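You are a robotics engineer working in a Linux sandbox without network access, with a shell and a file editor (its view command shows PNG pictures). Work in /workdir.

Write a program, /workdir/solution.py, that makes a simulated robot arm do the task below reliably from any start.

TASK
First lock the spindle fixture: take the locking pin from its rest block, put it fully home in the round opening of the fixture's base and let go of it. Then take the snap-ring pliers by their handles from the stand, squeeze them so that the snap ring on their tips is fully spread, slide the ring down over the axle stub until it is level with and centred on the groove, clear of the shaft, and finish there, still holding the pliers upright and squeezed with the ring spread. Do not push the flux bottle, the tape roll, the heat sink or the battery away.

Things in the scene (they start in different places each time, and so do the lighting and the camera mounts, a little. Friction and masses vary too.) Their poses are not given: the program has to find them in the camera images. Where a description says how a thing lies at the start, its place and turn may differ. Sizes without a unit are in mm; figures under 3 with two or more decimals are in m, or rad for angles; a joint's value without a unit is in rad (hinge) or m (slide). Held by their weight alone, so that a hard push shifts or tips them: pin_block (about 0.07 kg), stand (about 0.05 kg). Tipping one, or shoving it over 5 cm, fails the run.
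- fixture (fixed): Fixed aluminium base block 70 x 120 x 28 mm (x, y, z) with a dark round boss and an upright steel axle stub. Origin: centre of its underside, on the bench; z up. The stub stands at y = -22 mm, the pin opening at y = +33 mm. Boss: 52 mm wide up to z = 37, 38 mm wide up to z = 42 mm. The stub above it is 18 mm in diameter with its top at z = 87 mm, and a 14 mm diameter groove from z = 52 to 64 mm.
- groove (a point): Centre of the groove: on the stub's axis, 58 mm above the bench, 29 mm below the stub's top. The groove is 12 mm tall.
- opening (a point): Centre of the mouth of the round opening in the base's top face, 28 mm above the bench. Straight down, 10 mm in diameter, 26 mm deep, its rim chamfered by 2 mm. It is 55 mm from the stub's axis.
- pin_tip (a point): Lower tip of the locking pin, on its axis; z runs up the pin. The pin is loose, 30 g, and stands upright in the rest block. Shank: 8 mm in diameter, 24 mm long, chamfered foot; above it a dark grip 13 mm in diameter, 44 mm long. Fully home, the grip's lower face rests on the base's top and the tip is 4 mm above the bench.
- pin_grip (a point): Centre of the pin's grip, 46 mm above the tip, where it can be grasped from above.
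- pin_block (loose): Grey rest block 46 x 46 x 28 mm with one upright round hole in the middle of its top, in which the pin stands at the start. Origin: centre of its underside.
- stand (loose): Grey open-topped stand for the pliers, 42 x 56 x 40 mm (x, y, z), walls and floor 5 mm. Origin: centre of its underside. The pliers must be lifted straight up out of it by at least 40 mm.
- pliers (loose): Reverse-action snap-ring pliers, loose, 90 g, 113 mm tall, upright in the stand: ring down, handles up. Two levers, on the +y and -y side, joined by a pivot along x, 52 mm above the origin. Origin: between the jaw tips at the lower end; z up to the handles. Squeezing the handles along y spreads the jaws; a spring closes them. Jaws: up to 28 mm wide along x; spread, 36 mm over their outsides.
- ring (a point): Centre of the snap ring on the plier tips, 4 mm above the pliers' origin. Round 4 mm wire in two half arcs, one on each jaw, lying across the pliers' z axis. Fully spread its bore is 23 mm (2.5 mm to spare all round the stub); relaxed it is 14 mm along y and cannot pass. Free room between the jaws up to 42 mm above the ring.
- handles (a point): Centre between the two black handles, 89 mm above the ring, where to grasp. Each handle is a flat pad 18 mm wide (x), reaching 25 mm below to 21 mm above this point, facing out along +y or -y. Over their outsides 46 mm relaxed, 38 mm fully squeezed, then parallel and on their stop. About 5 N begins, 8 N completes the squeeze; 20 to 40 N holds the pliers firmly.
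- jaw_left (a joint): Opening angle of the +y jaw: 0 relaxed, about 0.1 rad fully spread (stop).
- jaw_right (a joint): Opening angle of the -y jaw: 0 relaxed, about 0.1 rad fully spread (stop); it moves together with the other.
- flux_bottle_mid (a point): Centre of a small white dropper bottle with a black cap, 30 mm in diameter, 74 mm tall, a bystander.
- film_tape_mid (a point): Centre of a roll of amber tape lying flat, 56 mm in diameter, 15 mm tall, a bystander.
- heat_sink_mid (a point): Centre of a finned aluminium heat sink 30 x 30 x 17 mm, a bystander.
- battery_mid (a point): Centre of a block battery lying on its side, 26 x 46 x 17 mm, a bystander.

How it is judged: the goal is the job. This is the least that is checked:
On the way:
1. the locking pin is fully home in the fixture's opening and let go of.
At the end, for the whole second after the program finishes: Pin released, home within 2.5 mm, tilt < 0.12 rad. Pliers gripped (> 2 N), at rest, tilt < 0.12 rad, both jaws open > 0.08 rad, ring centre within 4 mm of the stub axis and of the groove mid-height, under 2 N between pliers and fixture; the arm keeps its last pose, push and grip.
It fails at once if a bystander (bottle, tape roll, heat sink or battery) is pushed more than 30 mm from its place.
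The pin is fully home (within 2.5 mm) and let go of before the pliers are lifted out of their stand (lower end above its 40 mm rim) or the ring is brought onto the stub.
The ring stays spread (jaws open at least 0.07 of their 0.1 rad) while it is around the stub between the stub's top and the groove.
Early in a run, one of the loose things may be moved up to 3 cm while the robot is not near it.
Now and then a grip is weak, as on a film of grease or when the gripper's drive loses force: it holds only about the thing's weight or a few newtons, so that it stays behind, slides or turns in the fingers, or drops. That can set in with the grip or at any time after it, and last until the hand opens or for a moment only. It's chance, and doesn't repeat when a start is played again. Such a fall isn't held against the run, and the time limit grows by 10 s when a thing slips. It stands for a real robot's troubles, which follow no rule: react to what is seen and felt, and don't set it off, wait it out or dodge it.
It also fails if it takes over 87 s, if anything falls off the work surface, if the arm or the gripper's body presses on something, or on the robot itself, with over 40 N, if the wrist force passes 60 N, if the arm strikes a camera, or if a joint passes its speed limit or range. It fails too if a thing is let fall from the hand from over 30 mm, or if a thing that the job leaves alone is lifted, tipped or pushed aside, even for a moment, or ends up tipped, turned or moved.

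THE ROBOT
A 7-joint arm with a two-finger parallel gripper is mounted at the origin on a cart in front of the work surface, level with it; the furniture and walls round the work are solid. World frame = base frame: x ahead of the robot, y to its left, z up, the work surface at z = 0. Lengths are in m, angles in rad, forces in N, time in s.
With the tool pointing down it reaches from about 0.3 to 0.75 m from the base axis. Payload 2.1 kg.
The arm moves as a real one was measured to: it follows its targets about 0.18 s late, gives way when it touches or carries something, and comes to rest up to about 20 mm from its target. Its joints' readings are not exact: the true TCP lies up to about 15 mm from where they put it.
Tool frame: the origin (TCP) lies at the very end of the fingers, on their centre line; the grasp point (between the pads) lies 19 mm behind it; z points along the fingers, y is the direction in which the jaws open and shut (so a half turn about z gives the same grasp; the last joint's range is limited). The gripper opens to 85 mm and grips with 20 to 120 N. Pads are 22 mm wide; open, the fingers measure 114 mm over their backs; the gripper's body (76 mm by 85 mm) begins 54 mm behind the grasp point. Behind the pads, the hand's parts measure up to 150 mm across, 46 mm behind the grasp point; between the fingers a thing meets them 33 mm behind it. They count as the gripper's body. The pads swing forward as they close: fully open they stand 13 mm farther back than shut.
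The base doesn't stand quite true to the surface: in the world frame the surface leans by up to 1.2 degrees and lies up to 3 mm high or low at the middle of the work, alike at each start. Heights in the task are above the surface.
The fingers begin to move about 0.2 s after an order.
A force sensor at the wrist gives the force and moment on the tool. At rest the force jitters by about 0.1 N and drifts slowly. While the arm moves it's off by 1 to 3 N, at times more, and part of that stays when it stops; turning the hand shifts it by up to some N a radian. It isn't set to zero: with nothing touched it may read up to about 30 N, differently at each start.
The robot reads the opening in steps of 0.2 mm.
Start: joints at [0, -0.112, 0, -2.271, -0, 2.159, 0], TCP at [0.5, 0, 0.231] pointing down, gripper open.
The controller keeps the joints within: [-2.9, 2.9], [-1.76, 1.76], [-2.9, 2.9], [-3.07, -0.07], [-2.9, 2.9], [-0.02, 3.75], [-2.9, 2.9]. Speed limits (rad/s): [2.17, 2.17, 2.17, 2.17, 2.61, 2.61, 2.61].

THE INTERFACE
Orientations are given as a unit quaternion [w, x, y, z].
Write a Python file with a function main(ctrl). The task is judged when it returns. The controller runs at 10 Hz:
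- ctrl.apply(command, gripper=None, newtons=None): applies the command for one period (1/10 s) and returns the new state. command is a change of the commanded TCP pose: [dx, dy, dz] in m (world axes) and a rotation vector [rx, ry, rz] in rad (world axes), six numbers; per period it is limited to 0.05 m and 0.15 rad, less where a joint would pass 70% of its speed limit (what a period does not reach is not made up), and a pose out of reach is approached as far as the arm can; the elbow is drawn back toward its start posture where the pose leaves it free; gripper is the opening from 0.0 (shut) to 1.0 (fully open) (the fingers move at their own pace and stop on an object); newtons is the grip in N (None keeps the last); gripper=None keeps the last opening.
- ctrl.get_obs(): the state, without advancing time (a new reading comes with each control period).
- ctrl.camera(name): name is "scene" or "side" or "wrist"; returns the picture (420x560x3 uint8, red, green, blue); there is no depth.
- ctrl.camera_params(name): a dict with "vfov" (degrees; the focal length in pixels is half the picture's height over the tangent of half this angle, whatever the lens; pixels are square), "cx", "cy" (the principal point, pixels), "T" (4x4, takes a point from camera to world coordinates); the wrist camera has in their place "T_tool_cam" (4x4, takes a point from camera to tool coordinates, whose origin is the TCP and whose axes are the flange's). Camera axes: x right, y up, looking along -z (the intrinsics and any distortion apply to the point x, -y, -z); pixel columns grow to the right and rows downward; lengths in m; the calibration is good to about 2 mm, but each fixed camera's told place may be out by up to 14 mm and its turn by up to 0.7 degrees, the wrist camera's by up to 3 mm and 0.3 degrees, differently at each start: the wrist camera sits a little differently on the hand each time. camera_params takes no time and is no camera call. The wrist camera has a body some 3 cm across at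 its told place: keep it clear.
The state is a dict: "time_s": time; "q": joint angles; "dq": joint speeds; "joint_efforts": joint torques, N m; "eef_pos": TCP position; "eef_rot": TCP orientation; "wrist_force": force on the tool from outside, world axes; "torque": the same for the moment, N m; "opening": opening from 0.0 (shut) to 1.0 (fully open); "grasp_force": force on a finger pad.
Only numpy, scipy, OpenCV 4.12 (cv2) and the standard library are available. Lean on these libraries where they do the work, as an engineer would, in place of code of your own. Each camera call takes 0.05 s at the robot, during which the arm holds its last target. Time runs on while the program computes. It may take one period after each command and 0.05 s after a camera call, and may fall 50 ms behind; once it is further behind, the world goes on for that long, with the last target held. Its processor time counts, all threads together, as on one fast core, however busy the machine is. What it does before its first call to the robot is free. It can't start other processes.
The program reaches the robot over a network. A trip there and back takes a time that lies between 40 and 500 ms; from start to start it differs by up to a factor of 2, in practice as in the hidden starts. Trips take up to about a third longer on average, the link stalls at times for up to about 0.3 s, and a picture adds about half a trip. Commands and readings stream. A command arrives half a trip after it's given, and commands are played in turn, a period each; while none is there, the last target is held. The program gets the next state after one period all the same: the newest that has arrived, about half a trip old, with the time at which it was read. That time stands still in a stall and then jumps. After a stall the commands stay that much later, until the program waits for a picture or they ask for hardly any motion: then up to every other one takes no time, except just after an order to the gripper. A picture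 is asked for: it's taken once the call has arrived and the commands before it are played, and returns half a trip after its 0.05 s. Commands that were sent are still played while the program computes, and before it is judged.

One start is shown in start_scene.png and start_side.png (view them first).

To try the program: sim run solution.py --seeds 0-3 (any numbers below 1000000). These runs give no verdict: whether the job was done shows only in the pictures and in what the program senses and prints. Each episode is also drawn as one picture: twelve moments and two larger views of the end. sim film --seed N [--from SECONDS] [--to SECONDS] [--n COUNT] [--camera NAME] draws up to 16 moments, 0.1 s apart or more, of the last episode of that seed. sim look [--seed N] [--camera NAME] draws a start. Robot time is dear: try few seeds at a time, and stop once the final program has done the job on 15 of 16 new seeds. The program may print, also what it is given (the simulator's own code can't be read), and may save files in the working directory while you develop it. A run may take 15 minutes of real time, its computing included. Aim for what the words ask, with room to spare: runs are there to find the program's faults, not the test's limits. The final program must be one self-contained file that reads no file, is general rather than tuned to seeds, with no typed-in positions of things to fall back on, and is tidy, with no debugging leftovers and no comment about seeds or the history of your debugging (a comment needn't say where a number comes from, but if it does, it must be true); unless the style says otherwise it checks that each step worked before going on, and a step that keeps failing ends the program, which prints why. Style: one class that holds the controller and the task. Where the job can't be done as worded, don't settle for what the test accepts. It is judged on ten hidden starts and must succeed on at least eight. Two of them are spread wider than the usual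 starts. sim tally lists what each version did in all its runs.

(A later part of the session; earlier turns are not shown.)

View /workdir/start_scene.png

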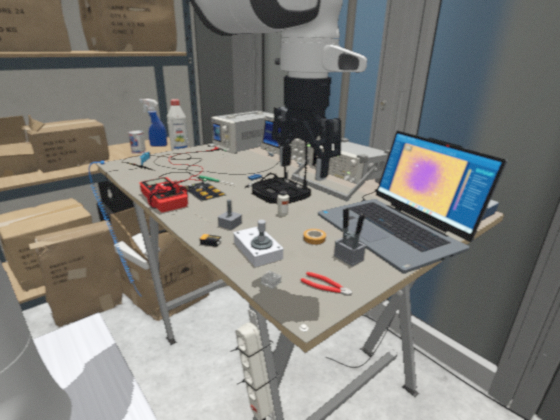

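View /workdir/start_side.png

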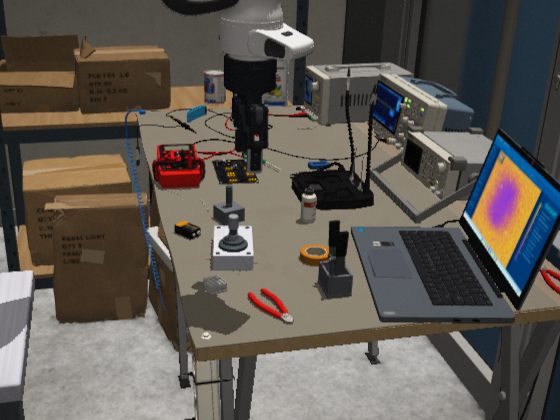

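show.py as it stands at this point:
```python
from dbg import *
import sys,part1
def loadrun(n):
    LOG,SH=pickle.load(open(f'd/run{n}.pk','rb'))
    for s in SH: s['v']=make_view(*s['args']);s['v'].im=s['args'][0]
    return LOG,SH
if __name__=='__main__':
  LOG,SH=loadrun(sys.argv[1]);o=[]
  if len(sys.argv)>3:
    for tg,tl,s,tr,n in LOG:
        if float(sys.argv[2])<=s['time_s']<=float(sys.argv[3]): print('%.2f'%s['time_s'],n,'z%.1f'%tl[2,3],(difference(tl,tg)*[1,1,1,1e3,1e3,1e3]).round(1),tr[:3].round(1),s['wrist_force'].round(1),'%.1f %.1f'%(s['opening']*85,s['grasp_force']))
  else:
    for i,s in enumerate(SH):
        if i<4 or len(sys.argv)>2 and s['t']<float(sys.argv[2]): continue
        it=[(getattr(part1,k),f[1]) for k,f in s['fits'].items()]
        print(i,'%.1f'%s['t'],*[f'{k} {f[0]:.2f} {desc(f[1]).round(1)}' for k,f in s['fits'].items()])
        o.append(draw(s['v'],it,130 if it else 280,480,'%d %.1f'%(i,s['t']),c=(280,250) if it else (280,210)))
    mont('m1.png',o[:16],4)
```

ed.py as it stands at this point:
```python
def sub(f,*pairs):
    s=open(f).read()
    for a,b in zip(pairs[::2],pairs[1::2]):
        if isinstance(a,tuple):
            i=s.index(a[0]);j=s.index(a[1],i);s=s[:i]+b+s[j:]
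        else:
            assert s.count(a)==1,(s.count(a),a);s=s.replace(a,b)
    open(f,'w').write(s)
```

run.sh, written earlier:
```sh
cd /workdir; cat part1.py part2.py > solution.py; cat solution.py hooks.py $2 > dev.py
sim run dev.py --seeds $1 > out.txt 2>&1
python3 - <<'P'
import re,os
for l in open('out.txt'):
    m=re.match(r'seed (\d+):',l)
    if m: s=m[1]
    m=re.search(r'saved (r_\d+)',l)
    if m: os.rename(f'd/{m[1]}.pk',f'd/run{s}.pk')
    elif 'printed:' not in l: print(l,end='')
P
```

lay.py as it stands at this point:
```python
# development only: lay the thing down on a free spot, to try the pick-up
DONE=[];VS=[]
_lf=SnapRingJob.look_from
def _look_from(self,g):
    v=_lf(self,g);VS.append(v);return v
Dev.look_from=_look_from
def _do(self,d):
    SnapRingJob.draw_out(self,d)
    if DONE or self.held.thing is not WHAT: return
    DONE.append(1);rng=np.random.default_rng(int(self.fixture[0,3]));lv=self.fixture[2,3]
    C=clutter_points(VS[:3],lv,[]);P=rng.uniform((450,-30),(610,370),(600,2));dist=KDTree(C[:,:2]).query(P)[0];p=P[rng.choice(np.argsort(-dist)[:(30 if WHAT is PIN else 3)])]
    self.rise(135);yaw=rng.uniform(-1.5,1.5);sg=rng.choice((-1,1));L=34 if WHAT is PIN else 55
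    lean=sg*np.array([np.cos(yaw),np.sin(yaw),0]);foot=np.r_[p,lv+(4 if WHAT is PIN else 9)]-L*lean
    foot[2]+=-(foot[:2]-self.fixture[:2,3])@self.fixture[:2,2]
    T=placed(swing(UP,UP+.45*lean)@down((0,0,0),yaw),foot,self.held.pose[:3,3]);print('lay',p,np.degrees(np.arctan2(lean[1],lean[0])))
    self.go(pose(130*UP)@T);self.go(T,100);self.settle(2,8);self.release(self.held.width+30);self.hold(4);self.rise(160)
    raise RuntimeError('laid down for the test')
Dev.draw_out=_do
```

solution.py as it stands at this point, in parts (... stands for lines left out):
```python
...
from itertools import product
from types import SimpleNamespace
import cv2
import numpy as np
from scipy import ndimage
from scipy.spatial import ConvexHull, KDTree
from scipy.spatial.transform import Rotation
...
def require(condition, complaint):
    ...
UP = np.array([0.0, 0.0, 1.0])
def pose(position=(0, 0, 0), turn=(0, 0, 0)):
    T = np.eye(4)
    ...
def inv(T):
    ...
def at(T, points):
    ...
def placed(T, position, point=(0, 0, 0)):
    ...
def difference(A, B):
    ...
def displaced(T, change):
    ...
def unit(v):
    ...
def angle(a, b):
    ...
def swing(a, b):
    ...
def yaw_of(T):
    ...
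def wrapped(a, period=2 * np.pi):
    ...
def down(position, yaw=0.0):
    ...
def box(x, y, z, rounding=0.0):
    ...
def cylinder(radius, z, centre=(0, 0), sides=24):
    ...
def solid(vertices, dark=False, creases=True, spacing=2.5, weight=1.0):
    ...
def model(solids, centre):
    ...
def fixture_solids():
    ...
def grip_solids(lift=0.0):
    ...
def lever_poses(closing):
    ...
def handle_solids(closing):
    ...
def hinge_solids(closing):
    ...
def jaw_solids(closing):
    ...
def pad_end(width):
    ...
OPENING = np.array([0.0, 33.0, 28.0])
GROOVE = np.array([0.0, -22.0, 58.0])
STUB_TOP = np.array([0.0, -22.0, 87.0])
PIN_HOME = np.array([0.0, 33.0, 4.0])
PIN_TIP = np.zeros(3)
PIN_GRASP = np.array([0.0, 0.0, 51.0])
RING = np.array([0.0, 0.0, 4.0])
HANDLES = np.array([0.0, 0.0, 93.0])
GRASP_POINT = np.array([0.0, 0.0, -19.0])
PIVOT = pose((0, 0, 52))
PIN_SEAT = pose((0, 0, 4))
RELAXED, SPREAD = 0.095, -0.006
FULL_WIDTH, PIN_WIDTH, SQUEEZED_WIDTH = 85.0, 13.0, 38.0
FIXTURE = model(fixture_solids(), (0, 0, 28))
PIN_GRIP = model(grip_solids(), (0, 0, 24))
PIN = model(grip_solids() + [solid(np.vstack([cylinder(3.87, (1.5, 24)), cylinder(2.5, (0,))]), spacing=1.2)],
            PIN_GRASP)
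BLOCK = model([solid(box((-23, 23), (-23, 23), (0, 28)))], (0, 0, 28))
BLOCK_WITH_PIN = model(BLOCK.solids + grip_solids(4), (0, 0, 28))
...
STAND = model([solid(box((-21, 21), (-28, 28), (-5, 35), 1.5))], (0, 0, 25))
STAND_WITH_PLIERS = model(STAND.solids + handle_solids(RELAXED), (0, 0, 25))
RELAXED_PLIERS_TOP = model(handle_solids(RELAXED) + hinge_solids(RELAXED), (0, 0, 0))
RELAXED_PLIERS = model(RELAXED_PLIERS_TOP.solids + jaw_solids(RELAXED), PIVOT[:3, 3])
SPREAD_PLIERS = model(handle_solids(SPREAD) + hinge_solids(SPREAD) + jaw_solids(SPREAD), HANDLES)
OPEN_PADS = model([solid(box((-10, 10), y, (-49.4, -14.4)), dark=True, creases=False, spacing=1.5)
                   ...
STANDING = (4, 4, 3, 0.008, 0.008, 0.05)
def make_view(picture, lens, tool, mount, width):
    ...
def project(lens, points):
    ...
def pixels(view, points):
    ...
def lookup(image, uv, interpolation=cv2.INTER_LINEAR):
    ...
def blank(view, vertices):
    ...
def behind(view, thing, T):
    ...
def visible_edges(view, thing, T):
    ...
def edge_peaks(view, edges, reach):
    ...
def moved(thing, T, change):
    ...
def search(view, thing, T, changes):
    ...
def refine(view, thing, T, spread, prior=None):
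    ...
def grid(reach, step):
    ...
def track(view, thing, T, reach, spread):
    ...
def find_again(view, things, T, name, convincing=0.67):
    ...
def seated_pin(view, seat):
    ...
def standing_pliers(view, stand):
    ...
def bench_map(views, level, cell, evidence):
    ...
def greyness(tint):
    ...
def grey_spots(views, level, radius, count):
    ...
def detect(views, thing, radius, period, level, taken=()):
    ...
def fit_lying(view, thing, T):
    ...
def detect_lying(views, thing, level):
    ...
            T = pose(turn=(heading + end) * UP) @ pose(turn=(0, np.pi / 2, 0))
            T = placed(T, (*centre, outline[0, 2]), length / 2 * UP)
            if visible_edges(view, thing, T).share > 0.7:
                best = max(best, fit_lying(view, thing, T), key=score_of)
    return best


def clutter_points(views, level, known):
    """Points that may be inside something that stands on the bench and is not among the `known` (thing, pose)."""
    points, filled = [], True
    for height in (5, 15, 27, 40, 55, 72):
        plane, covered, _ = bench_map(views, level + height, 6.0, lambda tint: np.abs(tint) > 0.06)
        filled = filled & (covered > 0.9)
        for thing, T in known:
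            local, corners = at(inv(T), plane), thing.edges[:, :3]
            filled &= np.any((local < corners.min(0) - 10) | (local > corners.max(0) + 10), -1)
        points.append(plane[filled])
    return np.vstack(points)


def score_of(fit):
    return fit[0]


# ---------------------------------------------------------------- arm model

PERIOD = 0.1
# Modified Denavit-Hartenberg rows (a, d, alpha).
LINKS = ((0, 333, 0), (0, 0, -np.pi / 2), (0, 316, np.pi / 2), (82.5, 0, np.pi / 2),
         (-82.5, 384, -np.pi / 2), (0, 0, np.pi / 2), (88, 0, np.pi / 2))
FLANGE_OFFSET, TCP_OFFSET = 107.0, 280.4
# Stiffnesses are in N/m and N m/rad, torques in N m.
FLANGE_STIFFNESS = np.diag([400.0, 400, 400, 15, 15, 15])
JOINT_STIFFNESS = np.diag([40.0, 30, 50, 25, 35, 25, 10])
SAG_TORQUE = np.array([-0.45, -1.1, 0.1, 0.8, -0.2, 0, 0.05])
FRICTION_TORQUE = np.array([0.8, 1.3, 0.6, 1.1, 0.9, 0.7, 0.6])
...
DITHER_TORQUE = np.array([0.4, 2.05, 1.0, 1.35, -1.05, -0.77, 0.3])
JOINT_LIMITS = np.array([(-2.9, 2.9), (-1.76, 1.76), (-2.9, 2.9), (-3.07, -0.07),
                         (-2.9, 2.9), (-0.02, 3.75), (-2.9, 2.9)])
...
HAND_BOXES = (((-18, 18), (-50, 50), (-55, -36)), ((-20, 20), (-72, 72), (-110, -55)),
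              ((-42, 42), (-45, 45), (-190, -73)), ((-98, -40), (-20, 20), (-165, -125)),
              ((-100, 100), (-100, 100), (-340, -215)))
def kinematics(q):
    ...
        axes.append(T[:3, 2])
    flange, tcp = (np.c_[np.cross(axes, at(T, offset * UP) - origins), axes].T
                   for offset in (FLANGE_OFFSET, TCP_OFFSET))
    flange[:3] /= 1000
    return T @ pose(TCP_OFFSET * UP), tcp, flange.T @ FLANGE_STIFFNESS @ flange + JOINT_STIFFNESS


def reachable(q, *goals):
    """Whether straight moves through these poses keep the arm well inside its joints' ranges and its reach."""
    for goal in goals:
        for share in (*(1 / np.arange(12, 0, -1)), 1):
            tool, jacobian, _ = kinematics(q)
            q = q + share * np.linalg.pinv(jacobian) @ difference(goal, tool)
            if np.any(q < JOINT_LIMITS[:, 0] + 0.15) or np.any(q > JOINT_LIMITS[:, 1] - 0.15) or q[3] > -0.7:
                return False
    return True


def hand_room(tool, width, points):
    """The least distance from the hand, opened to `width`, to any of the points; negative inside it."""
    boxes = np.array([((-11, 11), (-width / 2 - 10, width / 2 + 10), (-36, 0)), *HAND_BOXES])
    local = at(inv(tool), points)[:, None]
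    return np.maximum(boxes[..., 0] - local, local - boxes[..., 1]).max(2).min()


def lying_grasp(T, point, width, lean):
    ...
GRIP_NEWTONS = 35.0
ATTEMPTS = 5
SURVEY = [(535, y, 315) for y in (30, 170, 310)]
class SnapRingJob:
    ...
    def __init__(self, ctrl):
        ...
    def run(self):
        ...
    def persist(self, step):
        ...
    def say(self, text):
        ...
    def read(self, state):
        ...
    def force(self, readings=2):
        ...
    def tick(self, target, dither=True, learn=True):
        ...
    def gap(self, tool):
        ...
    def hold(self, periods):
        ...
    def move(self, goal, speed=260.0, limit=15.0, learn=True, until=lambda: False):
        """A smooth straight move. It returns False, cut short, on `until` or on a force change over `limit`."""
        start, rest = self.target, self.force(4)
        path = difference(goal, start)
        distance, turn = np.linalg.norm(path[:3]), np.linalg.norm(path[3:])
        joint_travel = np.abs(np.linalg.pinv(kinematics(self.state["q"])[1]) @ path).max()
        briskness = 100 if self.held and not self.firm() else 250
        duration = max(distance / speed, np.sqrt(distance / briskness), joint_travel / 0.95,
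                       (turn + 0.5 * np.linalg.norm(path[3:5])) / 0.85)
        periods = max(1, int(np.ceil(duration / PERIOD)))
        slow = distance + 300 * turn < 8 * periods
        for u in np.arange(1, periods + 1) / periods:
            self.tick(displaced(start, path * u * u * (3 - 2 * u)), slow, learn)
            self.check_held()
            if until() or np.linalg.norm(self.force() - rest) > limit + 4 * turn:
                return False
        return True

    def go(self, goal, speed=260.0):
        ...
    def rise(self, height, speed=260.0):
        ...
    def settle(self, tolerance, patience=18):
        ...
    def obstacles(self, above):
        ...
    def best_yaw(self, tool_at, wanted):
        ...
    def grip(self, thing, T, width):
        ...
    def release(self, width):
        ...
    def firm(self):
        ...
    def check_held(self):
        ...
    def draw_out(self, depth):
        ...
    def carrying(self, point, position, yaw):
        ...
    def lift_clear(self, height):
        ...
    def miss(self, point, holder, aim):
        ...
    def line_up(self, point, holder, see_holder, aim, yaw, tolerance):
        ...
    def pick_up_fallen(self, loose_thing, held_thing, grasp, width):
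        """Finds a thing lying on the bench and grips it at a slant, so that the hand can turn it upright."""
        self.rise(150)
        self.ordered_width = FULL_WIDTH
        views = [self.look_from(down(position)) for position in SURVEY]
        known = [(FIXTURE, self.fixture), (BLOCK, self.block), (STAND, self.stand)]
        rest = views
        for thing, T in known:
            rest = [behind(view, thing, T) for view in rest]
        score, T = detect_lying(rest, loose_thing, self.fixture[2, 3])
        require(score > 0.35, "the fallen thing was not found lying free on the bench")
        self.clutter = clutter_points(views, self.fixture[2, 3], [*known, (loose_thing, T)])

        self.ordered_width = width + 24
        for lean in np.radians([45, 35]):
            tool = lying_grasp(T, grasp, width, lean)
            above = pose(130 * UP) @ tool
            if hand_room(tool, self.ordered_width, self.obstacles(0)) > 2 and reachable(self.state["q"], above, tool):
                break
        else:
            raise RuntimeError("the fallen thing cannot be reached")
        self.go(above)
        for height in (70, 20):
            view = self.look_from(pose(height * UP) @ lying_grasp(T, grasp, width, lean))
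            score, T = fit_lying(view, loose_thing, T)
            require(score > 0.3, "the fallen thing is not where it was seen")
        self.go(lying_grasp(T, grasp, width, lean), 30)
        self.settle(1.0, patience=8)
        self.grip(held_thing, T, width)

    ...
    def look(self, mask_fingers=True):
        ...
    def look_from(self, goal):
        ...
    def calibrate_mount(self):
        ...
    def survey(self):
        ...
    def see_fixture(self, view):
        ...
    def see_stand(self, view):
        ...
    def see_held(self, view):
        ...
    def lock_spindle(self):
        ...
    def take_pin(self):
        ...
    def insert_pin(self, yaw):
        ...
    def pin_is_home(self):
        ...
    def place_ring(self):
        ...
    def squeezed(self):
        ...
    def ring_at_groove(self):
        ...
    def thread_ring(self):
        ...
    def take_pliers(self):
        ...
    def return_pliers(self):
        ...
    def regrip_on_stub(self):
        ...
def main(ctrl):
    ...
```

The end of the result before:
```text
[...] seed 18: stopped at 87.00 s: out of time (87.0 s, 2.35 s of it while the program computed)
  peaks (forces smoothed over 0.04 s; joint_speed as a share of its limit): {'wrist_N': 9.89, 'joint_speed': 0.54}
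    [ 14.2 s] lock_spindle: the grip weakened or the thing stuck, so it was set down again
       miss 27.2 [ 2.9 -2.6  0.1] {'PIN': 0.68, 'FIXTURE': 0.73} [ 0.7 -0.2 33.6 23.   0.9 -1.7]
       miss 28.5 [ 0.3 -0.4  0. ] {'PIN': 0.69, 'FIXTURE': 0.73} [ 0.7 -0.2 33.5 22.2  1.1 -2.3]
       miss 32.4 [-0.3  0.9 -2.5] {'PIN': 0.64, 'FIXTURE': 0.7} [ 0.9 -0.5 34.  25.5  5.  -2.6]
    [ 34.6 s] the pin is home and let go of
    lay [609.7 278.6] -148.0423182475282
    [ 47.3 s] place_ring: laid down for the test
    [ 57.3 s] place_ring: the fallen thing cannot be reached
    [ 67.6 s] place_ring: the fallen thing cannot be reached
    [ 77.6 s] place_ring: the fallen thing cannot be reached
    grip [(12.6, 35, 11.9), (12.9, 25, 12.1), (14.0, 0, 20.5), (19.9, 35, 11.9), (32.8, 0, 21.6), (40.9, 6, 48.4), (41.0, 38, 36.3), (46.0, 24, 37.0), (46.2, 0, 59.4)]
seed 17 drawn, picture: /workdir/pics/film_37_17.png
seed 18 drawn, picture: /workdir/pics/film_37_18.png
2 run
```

```bash
cd /workdir; python3 t7.py 17 18; python3 - <<'E'
from show import *
for n in (14,15,16):
  LOG,SH=loadrun(n)
  print([(round(l[2]['time_s'],1),l[4],int(abs(l[2]['dq']).argmax()),float(abs(l[2]['dq']).max().round(2))) for l in LOG if (abs(l[2]['dq'])/[2.17,2.17,2.17,2.17,2.61,2.61,2.61]).max()>.55])
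  Q=np.array([l[2]['q'] for l in LOG]);print(Q.min(0),Q.max(0))
E
```

View /workdir/m1.png

```text
17 0.6872008863946877 [568.94 153.41  25.55] 46.790508940051744
0 45 -6 False
0 35 -12 False
0 25 -14 True
1 45 -18 False
1 35 -12 False
1 25 -14 False
18 0.7164814647309748 [698.24 198.66  27.74] -169.13030304820063
0 45 -15 False
0 35 7 False
0 25 19 False
1 45 -15 False
1 35 1 True
1 25 7 True
[(45.4, 'go/move', 4, 1.48), (45.5, 'go/move', 4, 1.53), (45.6, 'go/move', 4, 1.56), (45.7, 'go/move', 4, 1.56), (45.8, 'go/move', 4, 1.53), (45.9, 'go/move', 4, 1.47), (59.5, 'go/move', 6, 1.6), (59.6, 'go/move', 6, 1.84), (59.7, 'go/move', 6, 1.84), (59.8, 'go/move', 4, 1.82), (59.9, 'go/move', 4, 1.82), (60.0, 'go/move', 4, 1.82), (60.1, 'go/move', 4, 1.83), (60.2, 'go/move', 4, 1.78)]
[-0.   -0.11 -0.1  -2.54 -2.31  1.87 -1.41] [ 0.48  0.52  0.36 -1.68  1.85  2.96  2.65]
[(55.5, 'go/move', 6, 1.7), (55.6, 'go/move', 6, 1.83), (55.7, 'go/move', 6, 1.7)]
[-0.   -0.11 -0.24 -2.37 -1.08  1.16 -0.8 ] [ 1.06  1.15  0.17 -0.91  0.03  2.56  2.39]
[(59.4, 'go/move', 6, 1.48), (59.5, 'go/move', 6, 1.51), (59.5, 'go/move', 6, 1.5), (59.6, 'go/move', 6, 1.45)]
[-0.2  -0.18 -0.34 -2.53 -0.73  1.36 -0.59] [ 1.    0.94  0.26 -1.29  0.04  2.56  2.26]
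```

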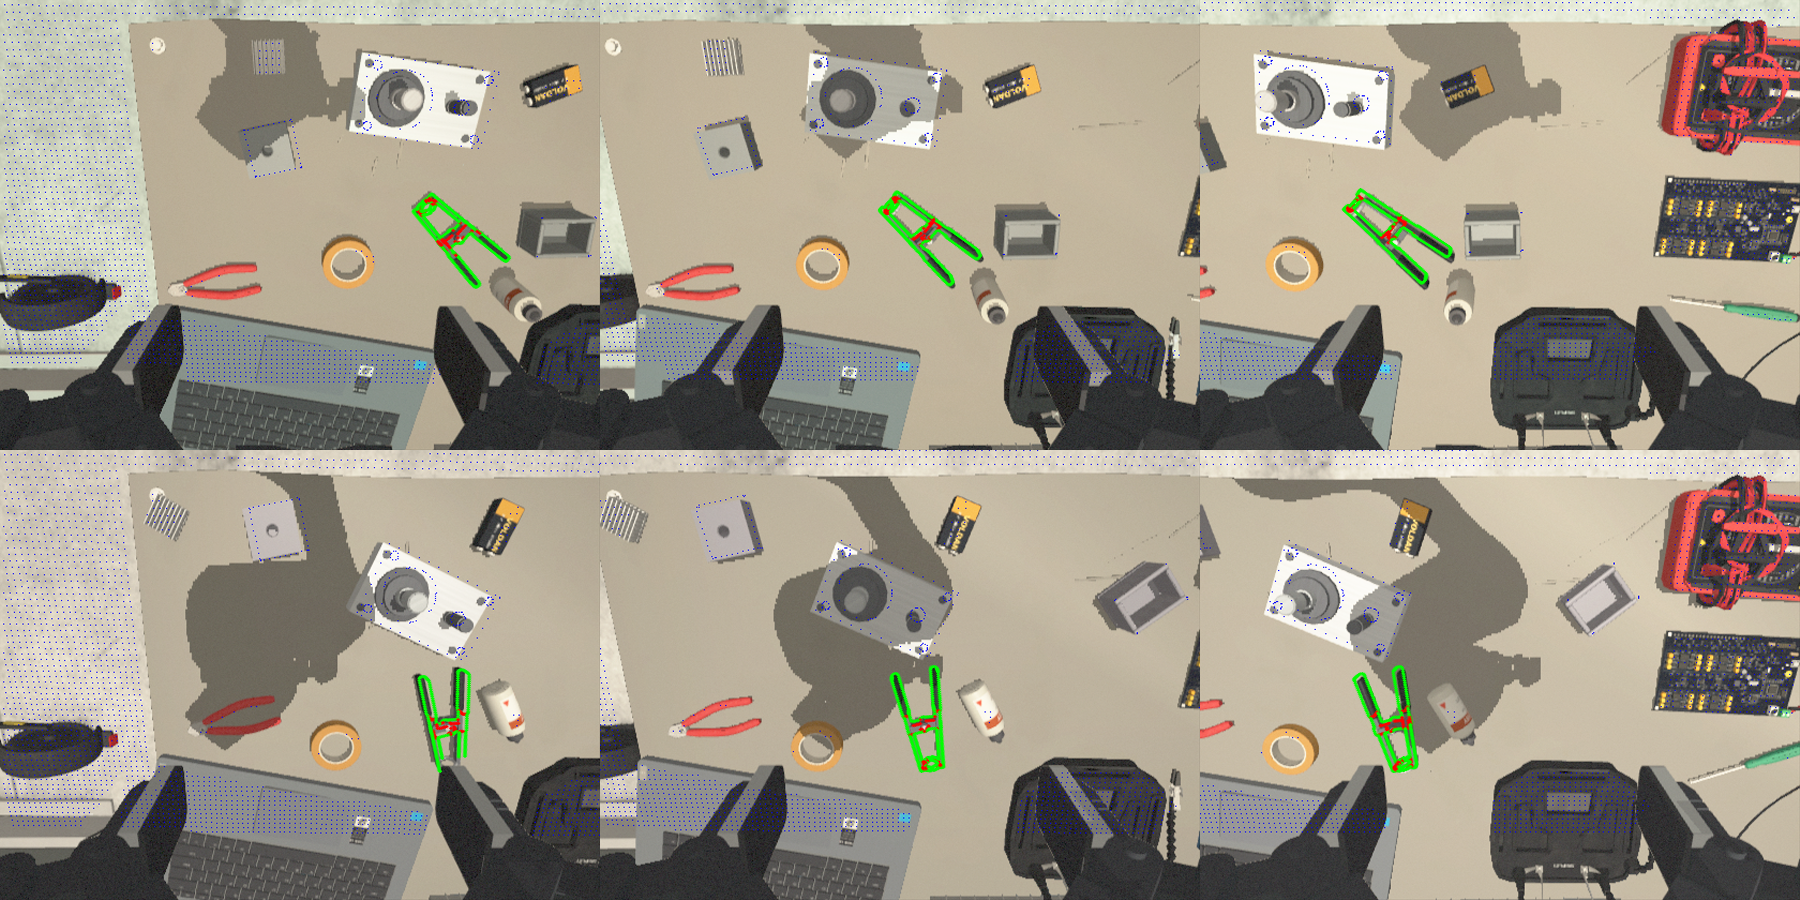

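```bash
cd /workdir; python3 - <<'E'
from ed import sub
sub('part1.py',('def clutter_points','def score_of'),'''def clutter_points(views, level, known):
    """Points that may be inside something that stands on the bench and is not among the `known` (thing, pose)."""
    def unknown(plane):
        outside = True
        for thing, T in known:
            local, corners = at(inv(T), plane), thing.edges[:, :3]
            outside = outside & np.any((local < corners.min(0) - 10) | (local > corners.max(0) + 10), -1)
        return outside

    # The bottle has the bench's tint: it shows only by its cap, a small patch on which the views agree.
    plane, grey, _ = bench_map(views, level + 68, 5.0, greyness)
    patches = ndimage.label(grey > 0.85)[0]
    sizes = np.bincount(patches.ravel())[patches]
    bottle = ndimage.binary_dilation((sizes > 1) & (sizes < 16) & unknown(plane), iterations=2)
    points, filled = [], True
    for height in (5, 15, 27, 40, 55, 72):
        plane, covered, _ = bench_map(views, level + height, 5.0, lambda tint: np.abs(tint) > 0.06)
        filled = filled & (covered > 0.9) & unknown(plane)
        points.append(plane[filled | bottle])
    return np.vstack(points)


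''')
sub('part2.py',('def reachable','def hand_room'),'''def joint_path(q, goal, steps=12):
    """The joint angles at even steps of a straight move to a pose."""
    path = [q]
    for left in range(steps, 0, -1):
        tool, jacobian, _ = kinematics(path[-1])
        path.append(path[-1] + np.linalg.pinv(jacobian) @ difference(goal, tool) / left)
    return np.array(path)


def reachable(q, *goals):
    """Whether straight moves through these poses keep the joints well in range and the elbow bent."""
    for goal in goals:
        path = joint_path(q, goal)
        margin = np.minimum(path - JOINT_LIMITS[:, 0], JOINT_LIMITS[:, 1] - path)
        if margin.min() < 0.15 or path[:, 3].max() > -0.7:
            return False
        q = path[-1]
    return True


''','''        joint_travel = np.abs(np.linalg.pinv(kinematics(self.state["q"])[1]) @ path).max()
''','''        joint_travel = 8 * np.abs(np.diff(joint_path(self.state["q"], goal, 8), axis=0)).max() if turn > 0.2 else 0
''','joint_travel / 0.95,\n                       (turn + 0.5 * np.linalg.norm(path[3:5])) / 0.85)','turn / 0.85, joint_travel / 1.0)',
'(STAND, self.stand)]','(STAND_WITH_PLIERS, self.stand)]')
sub('lay.py','rng.uniform((450,-30),(610,370)','rng.uniform((470,-30),(560,370)','yaw=rng.uniform(-1.5,1.5);sg=rng.choice((-1,1))','yaw=rng.choice((-1.3,1.3));sg=-1')
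E
cat part1.py part2.py > solution.py; cat > t8.py <<'E'
from show import *
o=[]
for n in range(5,19):
    LOG,SH=loadrun(n);V=[s['v'] for s in SH[1:4]]
    a,F=detect(V,FIXTURE,45,2*np.pi,5.);b,S=detect(V,STAND_WITH_PLIERS,26,np.pi,F[2,3]+5,[F]);c,B=detect(V,BLOCK_WITH_PIN,25,np.pi/2,F[2,3],[F,S])
    print(n,np.array([a,b,c]),np.array([detect(V,STAND_WITH_PLIERS,26,np.pi,F[2,3]+5,[F,S])[0],detect(V,BLOCK_WITH_PIN,25,np.pi/2,F[2,3],[F,S,B])[0]]))
    P=clutter_points(V,F[2,3],[(FIXTURE,F),(BLOCK,B),(STAND_WITH_PLIERS,S)]);v=V[1];im=v.im[...,::-1].copy()
    for p in pixels(v,P[abs(P[:,2]-F[2,3]-55)<1]):cv2.circle(im,tuple(p.astype(int)),1,(255,0,0))
    o.append(im)
mont('m1.png',o,4,.8)
E
python3 t8.py; (echo WHAT=SPREAD_PLIERS; cat lay.py)>l1.py;  bash run.sh 10 l1.py; bash run.sh 4 l1.py
```

View /workdir/m1.png

```text
5 [0.77 0.78 0.73] [0.39 0.39]
6 [0.82 0.84 0.76] [0.41 0.45]
7 [0.76 0.8  0.73] [0.38 0.37]
8 [0.82 0.84 0.72] [0.43 0.38]
9 [0.73 0.7  0.65] [0.42 0.31]
10 [0.78 0.79 0.77] [0.41 0.35]
11 [0.83 0.78 0.68] [0.41 0.37]
12 [0.77 0.81 0.71] [0.38 0.4 ]
13 [0.79 0.79 0.68] [0.41 0.38]
14 [0.8  0.81 0.71] [0.42 0.37]
15 [0.81 0.73 0.69] [0.41 0.36]
16 [0.74 0.73 0.75] [0.41 0.41]
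17 [0.83 0.8  0.75] [0.4  0.35]
18 [0.78 0.78 0.75] [0.47 0.28]
seed 10: ran (86.94 s, 2.7 s of it while the program computed)
  peaks (forces smoothed over 0.04 s; joint_speed as a share of its limit): {'wrist_N': 5.83, 'joint_speed': 0.54}
    [ 17.4 s] the thing has moved 6.7 mm in the fingers
       miss 20.8 [ 1.6 -1.5 -0.5] {'PIN': 0.69, 'FIXTURE': 0.74} [-0.2 -0.1 33.4 11.1  0.6 -0.7]
       miss 22.5 [-0.6  0.6 -0. ] {'PIN': 0.69, 'FIXTURE': 0.74} [-0.2 -0.1 33.4 11.1  0.6 -0.9]
       miss 26.7 [ 0.   0.8 -2.7] {'PIN': 0.64, 'FIXTURE': 0.7} [-0.  -0.1 33.7 13.2  1.1 -1. ]
    [ 28.9 s] the pin is home and let go of
    lay [549.4  19. ] -105.51548663299299
    [ 43.1 s] place_ring: laid down for the test
    [ 53.4 s] place_ring: the fallen thing cannot be reached
    [ 63.9 s] place_ring: the fallen thing cannot be reached
    [ 74.4 s] place_ring: the fallen thing cannot be reached
    [ 84.8 s] place_ring: the fallen thing cannot be reached
    [ 84.8 s] stopped: 5 attempts failed at place_ring: the fallen thing cannot be reached
    grip [(13.0, 28, 12.1), (13.2, 35, 11.9), (27.1, 0, 16.7), (36.1, 8, 38.3), (36.2, 39, 36.3), (41.9, 6, 38.7), (42.0, 0, 53.2)]
seed 10 drawn, picture: /workdir/pics/film_38_10.png
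1 run
seed 4: ran (85.39 s, 1.86 s of it while the program computed)
  peaks (forces smoothed over 0.04 s; joint_speed as a share of its limit): {'wrist_N': 5.61, 'joint_speed': 0.52}
       miss 20.8 [ 1.9 -1.  -0.1] {'PIN': 0.69, 'FIXTURE': 0.75} [-0.2 -0.2 33.9 18.   1.2 -1.9]
       miss 21.9 [-0.2 -0.1  0.1] {'PIN': 0.69, 'FIXTURE': 0.74} [-0.2 -0.2 33.8 17.3  1.6 -2.4]
       miss 26.2 [-0.2  0.8 -3.2] {'PIN': 0.63, 'FIXTURE': 0.71} [-0.2 -0.4 34.  18.4  4.9 -2.9]
    [ 28.5 s] the pin is home and let go of
    lay [549.8  50.5] 105.51548663299299
    [ 43.2 s] place_ring: laid down for the test
       miss 76.7 [-0.4  1.4 -1.2] {'SPREAD_P': 0.57, 'FIXTURE': 0.6} [-72.2  -1.1  46.6 842.   12.6  -0.8]
       miss 79.0 [-0.  -0.7  0.2] {'SPREAD_P': 0.57, 'FIXTURE': 0.61} [-72.2  -1.1  46.6 841.8  12.5  -0.8]
       miss 83.1 [ 0.7 -0.5 -0.3] {'SPREAD_P': 0.47, 'FIXTURE': 0.64} [-72.1  -1.3  46.7 840.2  14.6  -1.8]
       miss 84.0 [ 0.6 -0.2 -0.4] {'SPREAD_P': 0.46, 'FIXTURE': 0.64} [-72.   -1.3  46.7 838.8  15.3  -2.4]
    [ 84.0 s] done: the pin is home and the spread ring is held at the groove
    grip [(13.2, 35, 11.9), (26.6, 15, 12.5), (26.8, 0, 27.7), (35.4, 5, 42.0), (35.5, 40, 36.1), (42.0, 4, 43.3), (42.1, 0, 56.8), (62.1, 5, 46.4), (62.2, 38, 35.6)]
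seed 4 drawn, picture: /workdir/pics/film_39_4.png
1 run
```

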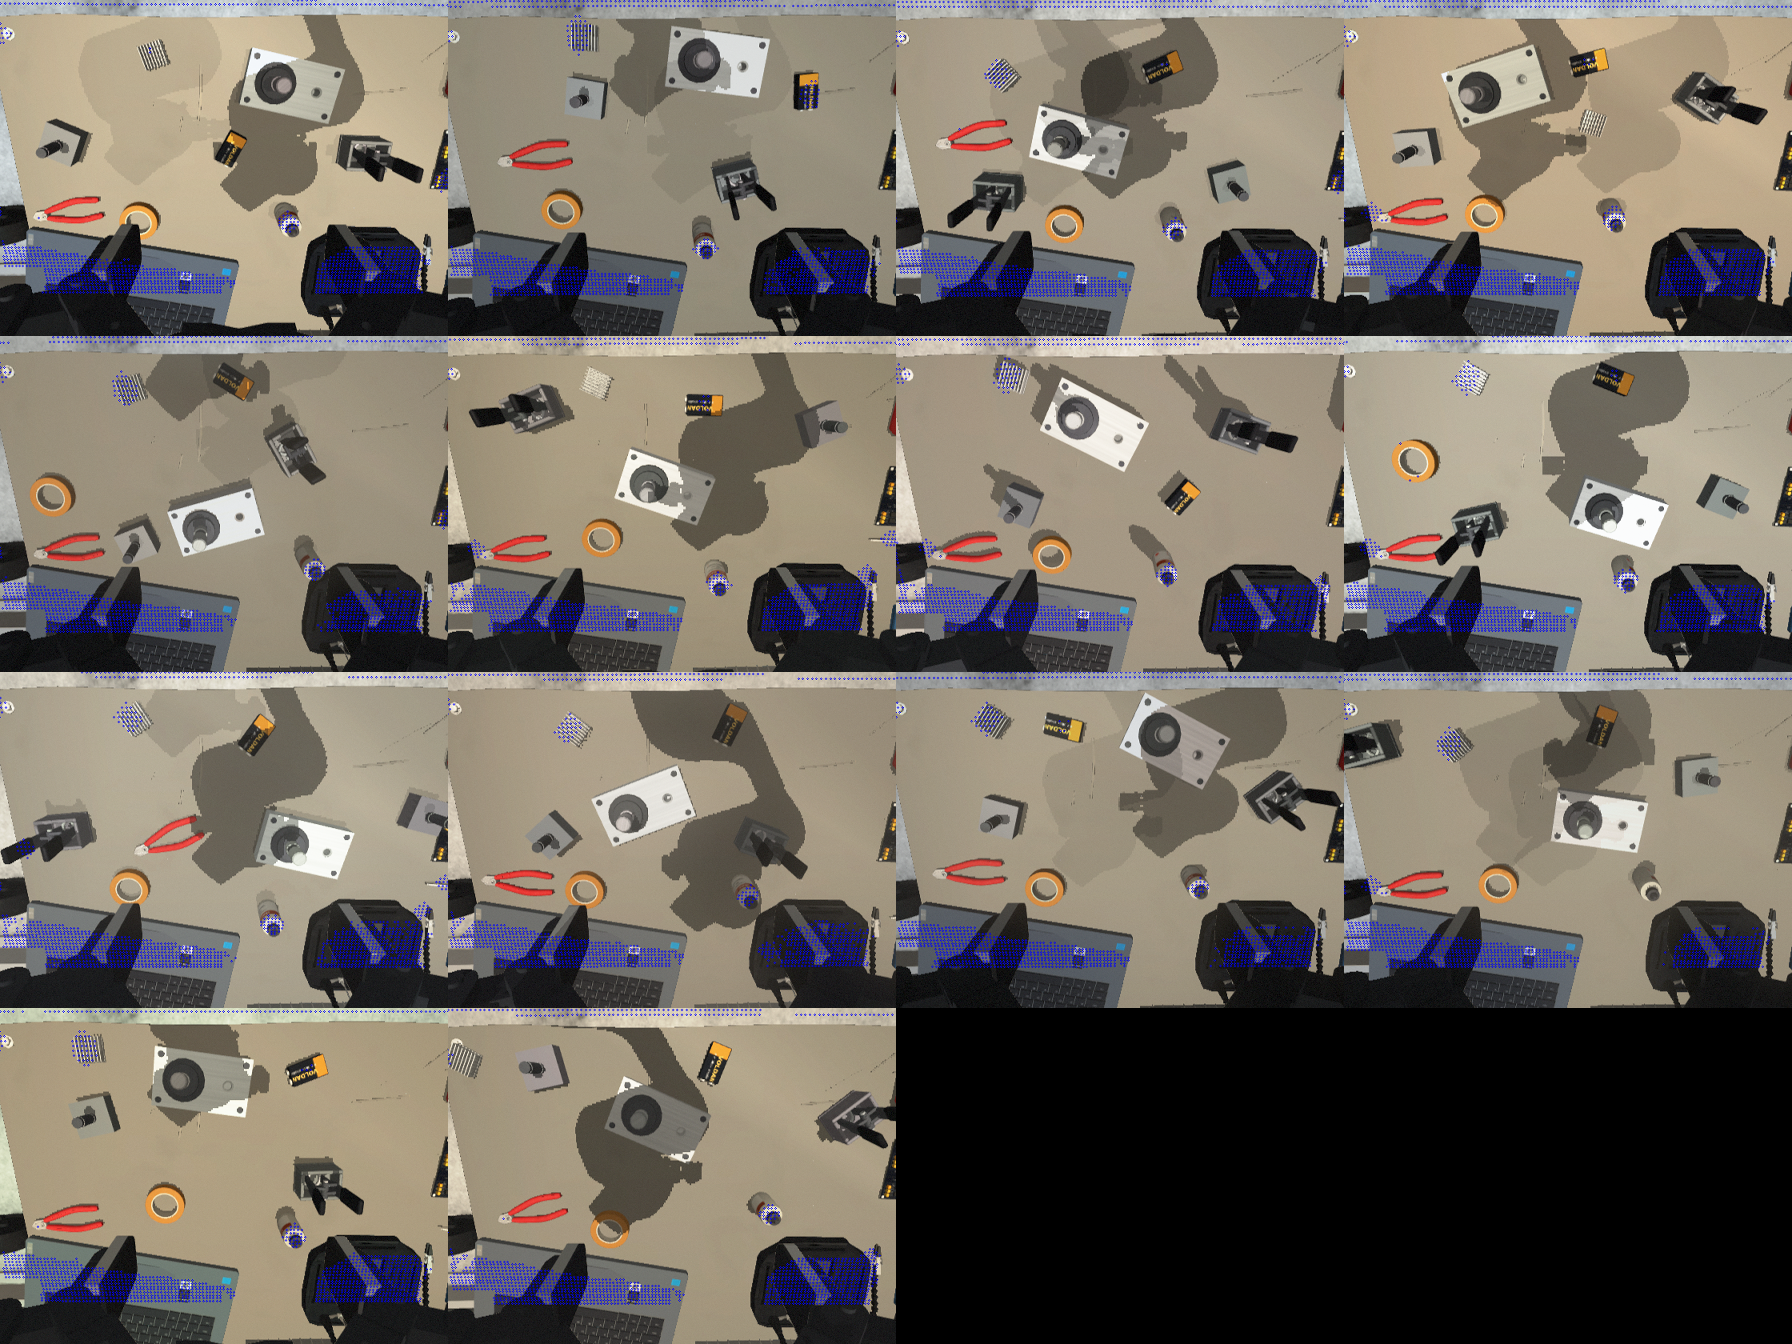

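```bash
cd /workdir; python3 show.py 10 | head -8; python3 - <<'E'
from solution import *
np.set_printoptions(precision=2,suppress=True)
q=np.array([0,-.112,0,-2.271,0,2.159,0])
for r in(330,700,740,760,780):
    print(r,[(z,float(joint_path(q,down((r,0,z)),30)[-1,3].round(2))) for z in(50,150,200,250)])
J=SnapRingJob.__new__(SnapRingJob);J.state={'q':q};J.clutter=np.empty((0,3));J.fixture=pose((520,150,10));J.block=pose((520,400,10))
for d in(60,70,80,90):
    out=[]
    for off in((d,33,5),(0,d+33,5),(.7*d,33+.7*d,5)):
      for sy in(0,.7):
        J.stand=J.fixture@pose(off,sy*UP);f=lambda t:down(at(J.fixture,OPENING+8*UP),t)
        try:y=J.best_yaw(f,np.pi/2);out.append((round(y,1),round(hand_room(f(y),40,J.obstacles(45)))))
        except RuntimeError:out.append(None)
    print(d,np.array([o or (9,-9) for o in out]).tolist())
E
python3 - <<'E'
from show import *
for n in range(5,19):
    LOG,SH=pickle.load(open(f'd/run{n}.pk','rb'));g=lambda k:max([s['fits'][k] for s in SH[:4] if k in s['fits']],key=score_of)[1]
    F,B,S=g('FIXTURE'),g('BLOCK_WITH_PIN'),g('STAND_WITH_PLIERS');d=lambda a,b:np.linalg.norm((a-b)[:2]).round()
    print(n,[int(d(T[:3,3],0)) for T in(F,B,S)],d(at(F,OPENING),S[:3,3]),d(B[:3,3],S[:3,3]),d(at(F,GROOVE),S[:3,3]),d(at(F,GROOVE),B[:3,3]),'pads %.2f'%g.__call__('OPEN_PADS')[0,0],'%.2f'%SH[0]['fits']['OPEN_PADS'][0],np.degrees([yaw_of(F),yaw_of(S)]).round())
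E
```

View /workdir/m1.png

```text
4 9.1 BLOCK 0.84 [486.2 369.7   9.5 -13.   18.2  22.9]
5 10.8 BLOCK 0.81 [484.9 371.3  10.  -12.6  14.5  23. ] PIN_GRIP 0.60 [485.2 371.8  13.  -12.8  10.8  23. ]
6 15.1 PIN 0.76 [484.3 369.4 153.7 -18.2 -10.4  51.8]
7 17.4 PIN 0.77 [577.8 193.4 136.7   5.1  44.3  52.8] FIXTURE 0.77 [566.8 160.8  10.9 -27.4  14.3 -19.7]
8 20.8 PIN 0.69 [577.  193.2  45.3 -25.6  16.2  52.3] FIXTURE 0.74 [565.4 163.5  11.1 -13.4  16.1 -19.4]
9 22.5 PIN 0.69 [575.7 195.6  45.7 -13.3  15.   52.5] FIXTURE 0.74 [565.5 163.1  11.1 -12.6  17.6 -19.5]
10 26.7 PIN 0.64 [576.3 195.6  12.  -10.2  15.2  52.7] FIXTURE 0.70 [565.1 163.7  11.1 -10.3  17.6 -19.4]
11 28.9 FIXTURE 0.78 [565.9 162.   11.2 -11.   18.7 -19.5] PIN_GRIP 0.61 [576.8 193.3  15.3 -19.4   7.1 -19.5]
330 [(50, -2.95), (150, -2.89), (200, -2.82), (250, -2.73)]
700 [(50, -1.58), (150, -1.54), (200, -1.48), (250, -1.4)]
740 [(50, -1.34), (150, -1.3), (200, -1.23), (250, -1.13)]
760 [(50, -1.2), (150, -1.15), (200, -1.07), (250, -0.94)]
780 [(50, -1.03), (150, -0.96), (200, -0.85), (250, -0.64)]
60 [[0.7, 2.0], [9.0, -9.0], [9.0, -9.0], [9.0, -9.0], [9.0, -9.0], [0.8, 6.0]]
70 [[0.8, 6.0], [0.6, 4.0], [1.5, 3.0], [1.4, 6.0], [0.7, 6.0], [0.9, 14.0]]
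80 [[0.8, 10.0], [0.8, 7.0], [1.5, 13.0], [1.4, 15.0], [0.9, 13.0], [1.0, 17.0]]
90 [[0.9, 12.0], [1.2, 13.0], [1.4, 22.0], [1.2, 22.0], [1.1, 18.0], [1.2, 21.0]]
5 [548, 559, 678] 110.0 415.0 157.0 298.0 pads 1.00 0.53 [-12.  -3.]
6 [505, 497, 664] 154.0 235.0 171.0 152.0 pads 1.00 0.55 [-7. 14.]
7 [565, 697, 620] 160.0 330.0 121.0 243.0 pads 1.00 0.57 [-16.  -6.]
8 [485, 562, 608] 244.0 395.0 295.0 121.0 pads 1.00 0.56 [ 17. -32.]
9 [636, 648, 577] 112.0 252.0 159.0 99.0 pads 1.00 0.49 [ 16. -59.]
10 [588, 610, 461] 230.0 377.0 177.0 240.0 pads 1.00 0.59 [-20.  20.]
11 [502, 591, 589] 161.0 314.0 210.0 146.0 pads 1.00 0.58 [-27. -18.]
12 [650, 701, 617] 227.0 347.0 177.0 170.0 pads 1.00 0.54 [-18.  13.]
13 [663, 714, 576] 365.0 497.0 311.0 190.0 pads 1.00 0.58 [-14.   4.]
14 [559, 581, 661] 146.0 295.0 188.0 115.0 pads 1.00 0.58 [ 21. -21.]
15 [524, 557, 655] 121.0 373.0 176.0 237.0 pads 1.00 0.55 [-26.  39.]
16 [600, 611, 471] 345.0 430.0 291.0 162.0 pads 1.00 0.53 [-9. 15.]
17 [490, 511, 673] 182.0 318.0 228.0 130.0 pads 1.00 0.57 [-7.  1.]
18 [535, 447, 651] 225.0 406.0 275.0 139.0 pads 1.00 0.62 [-24.  39.]
```

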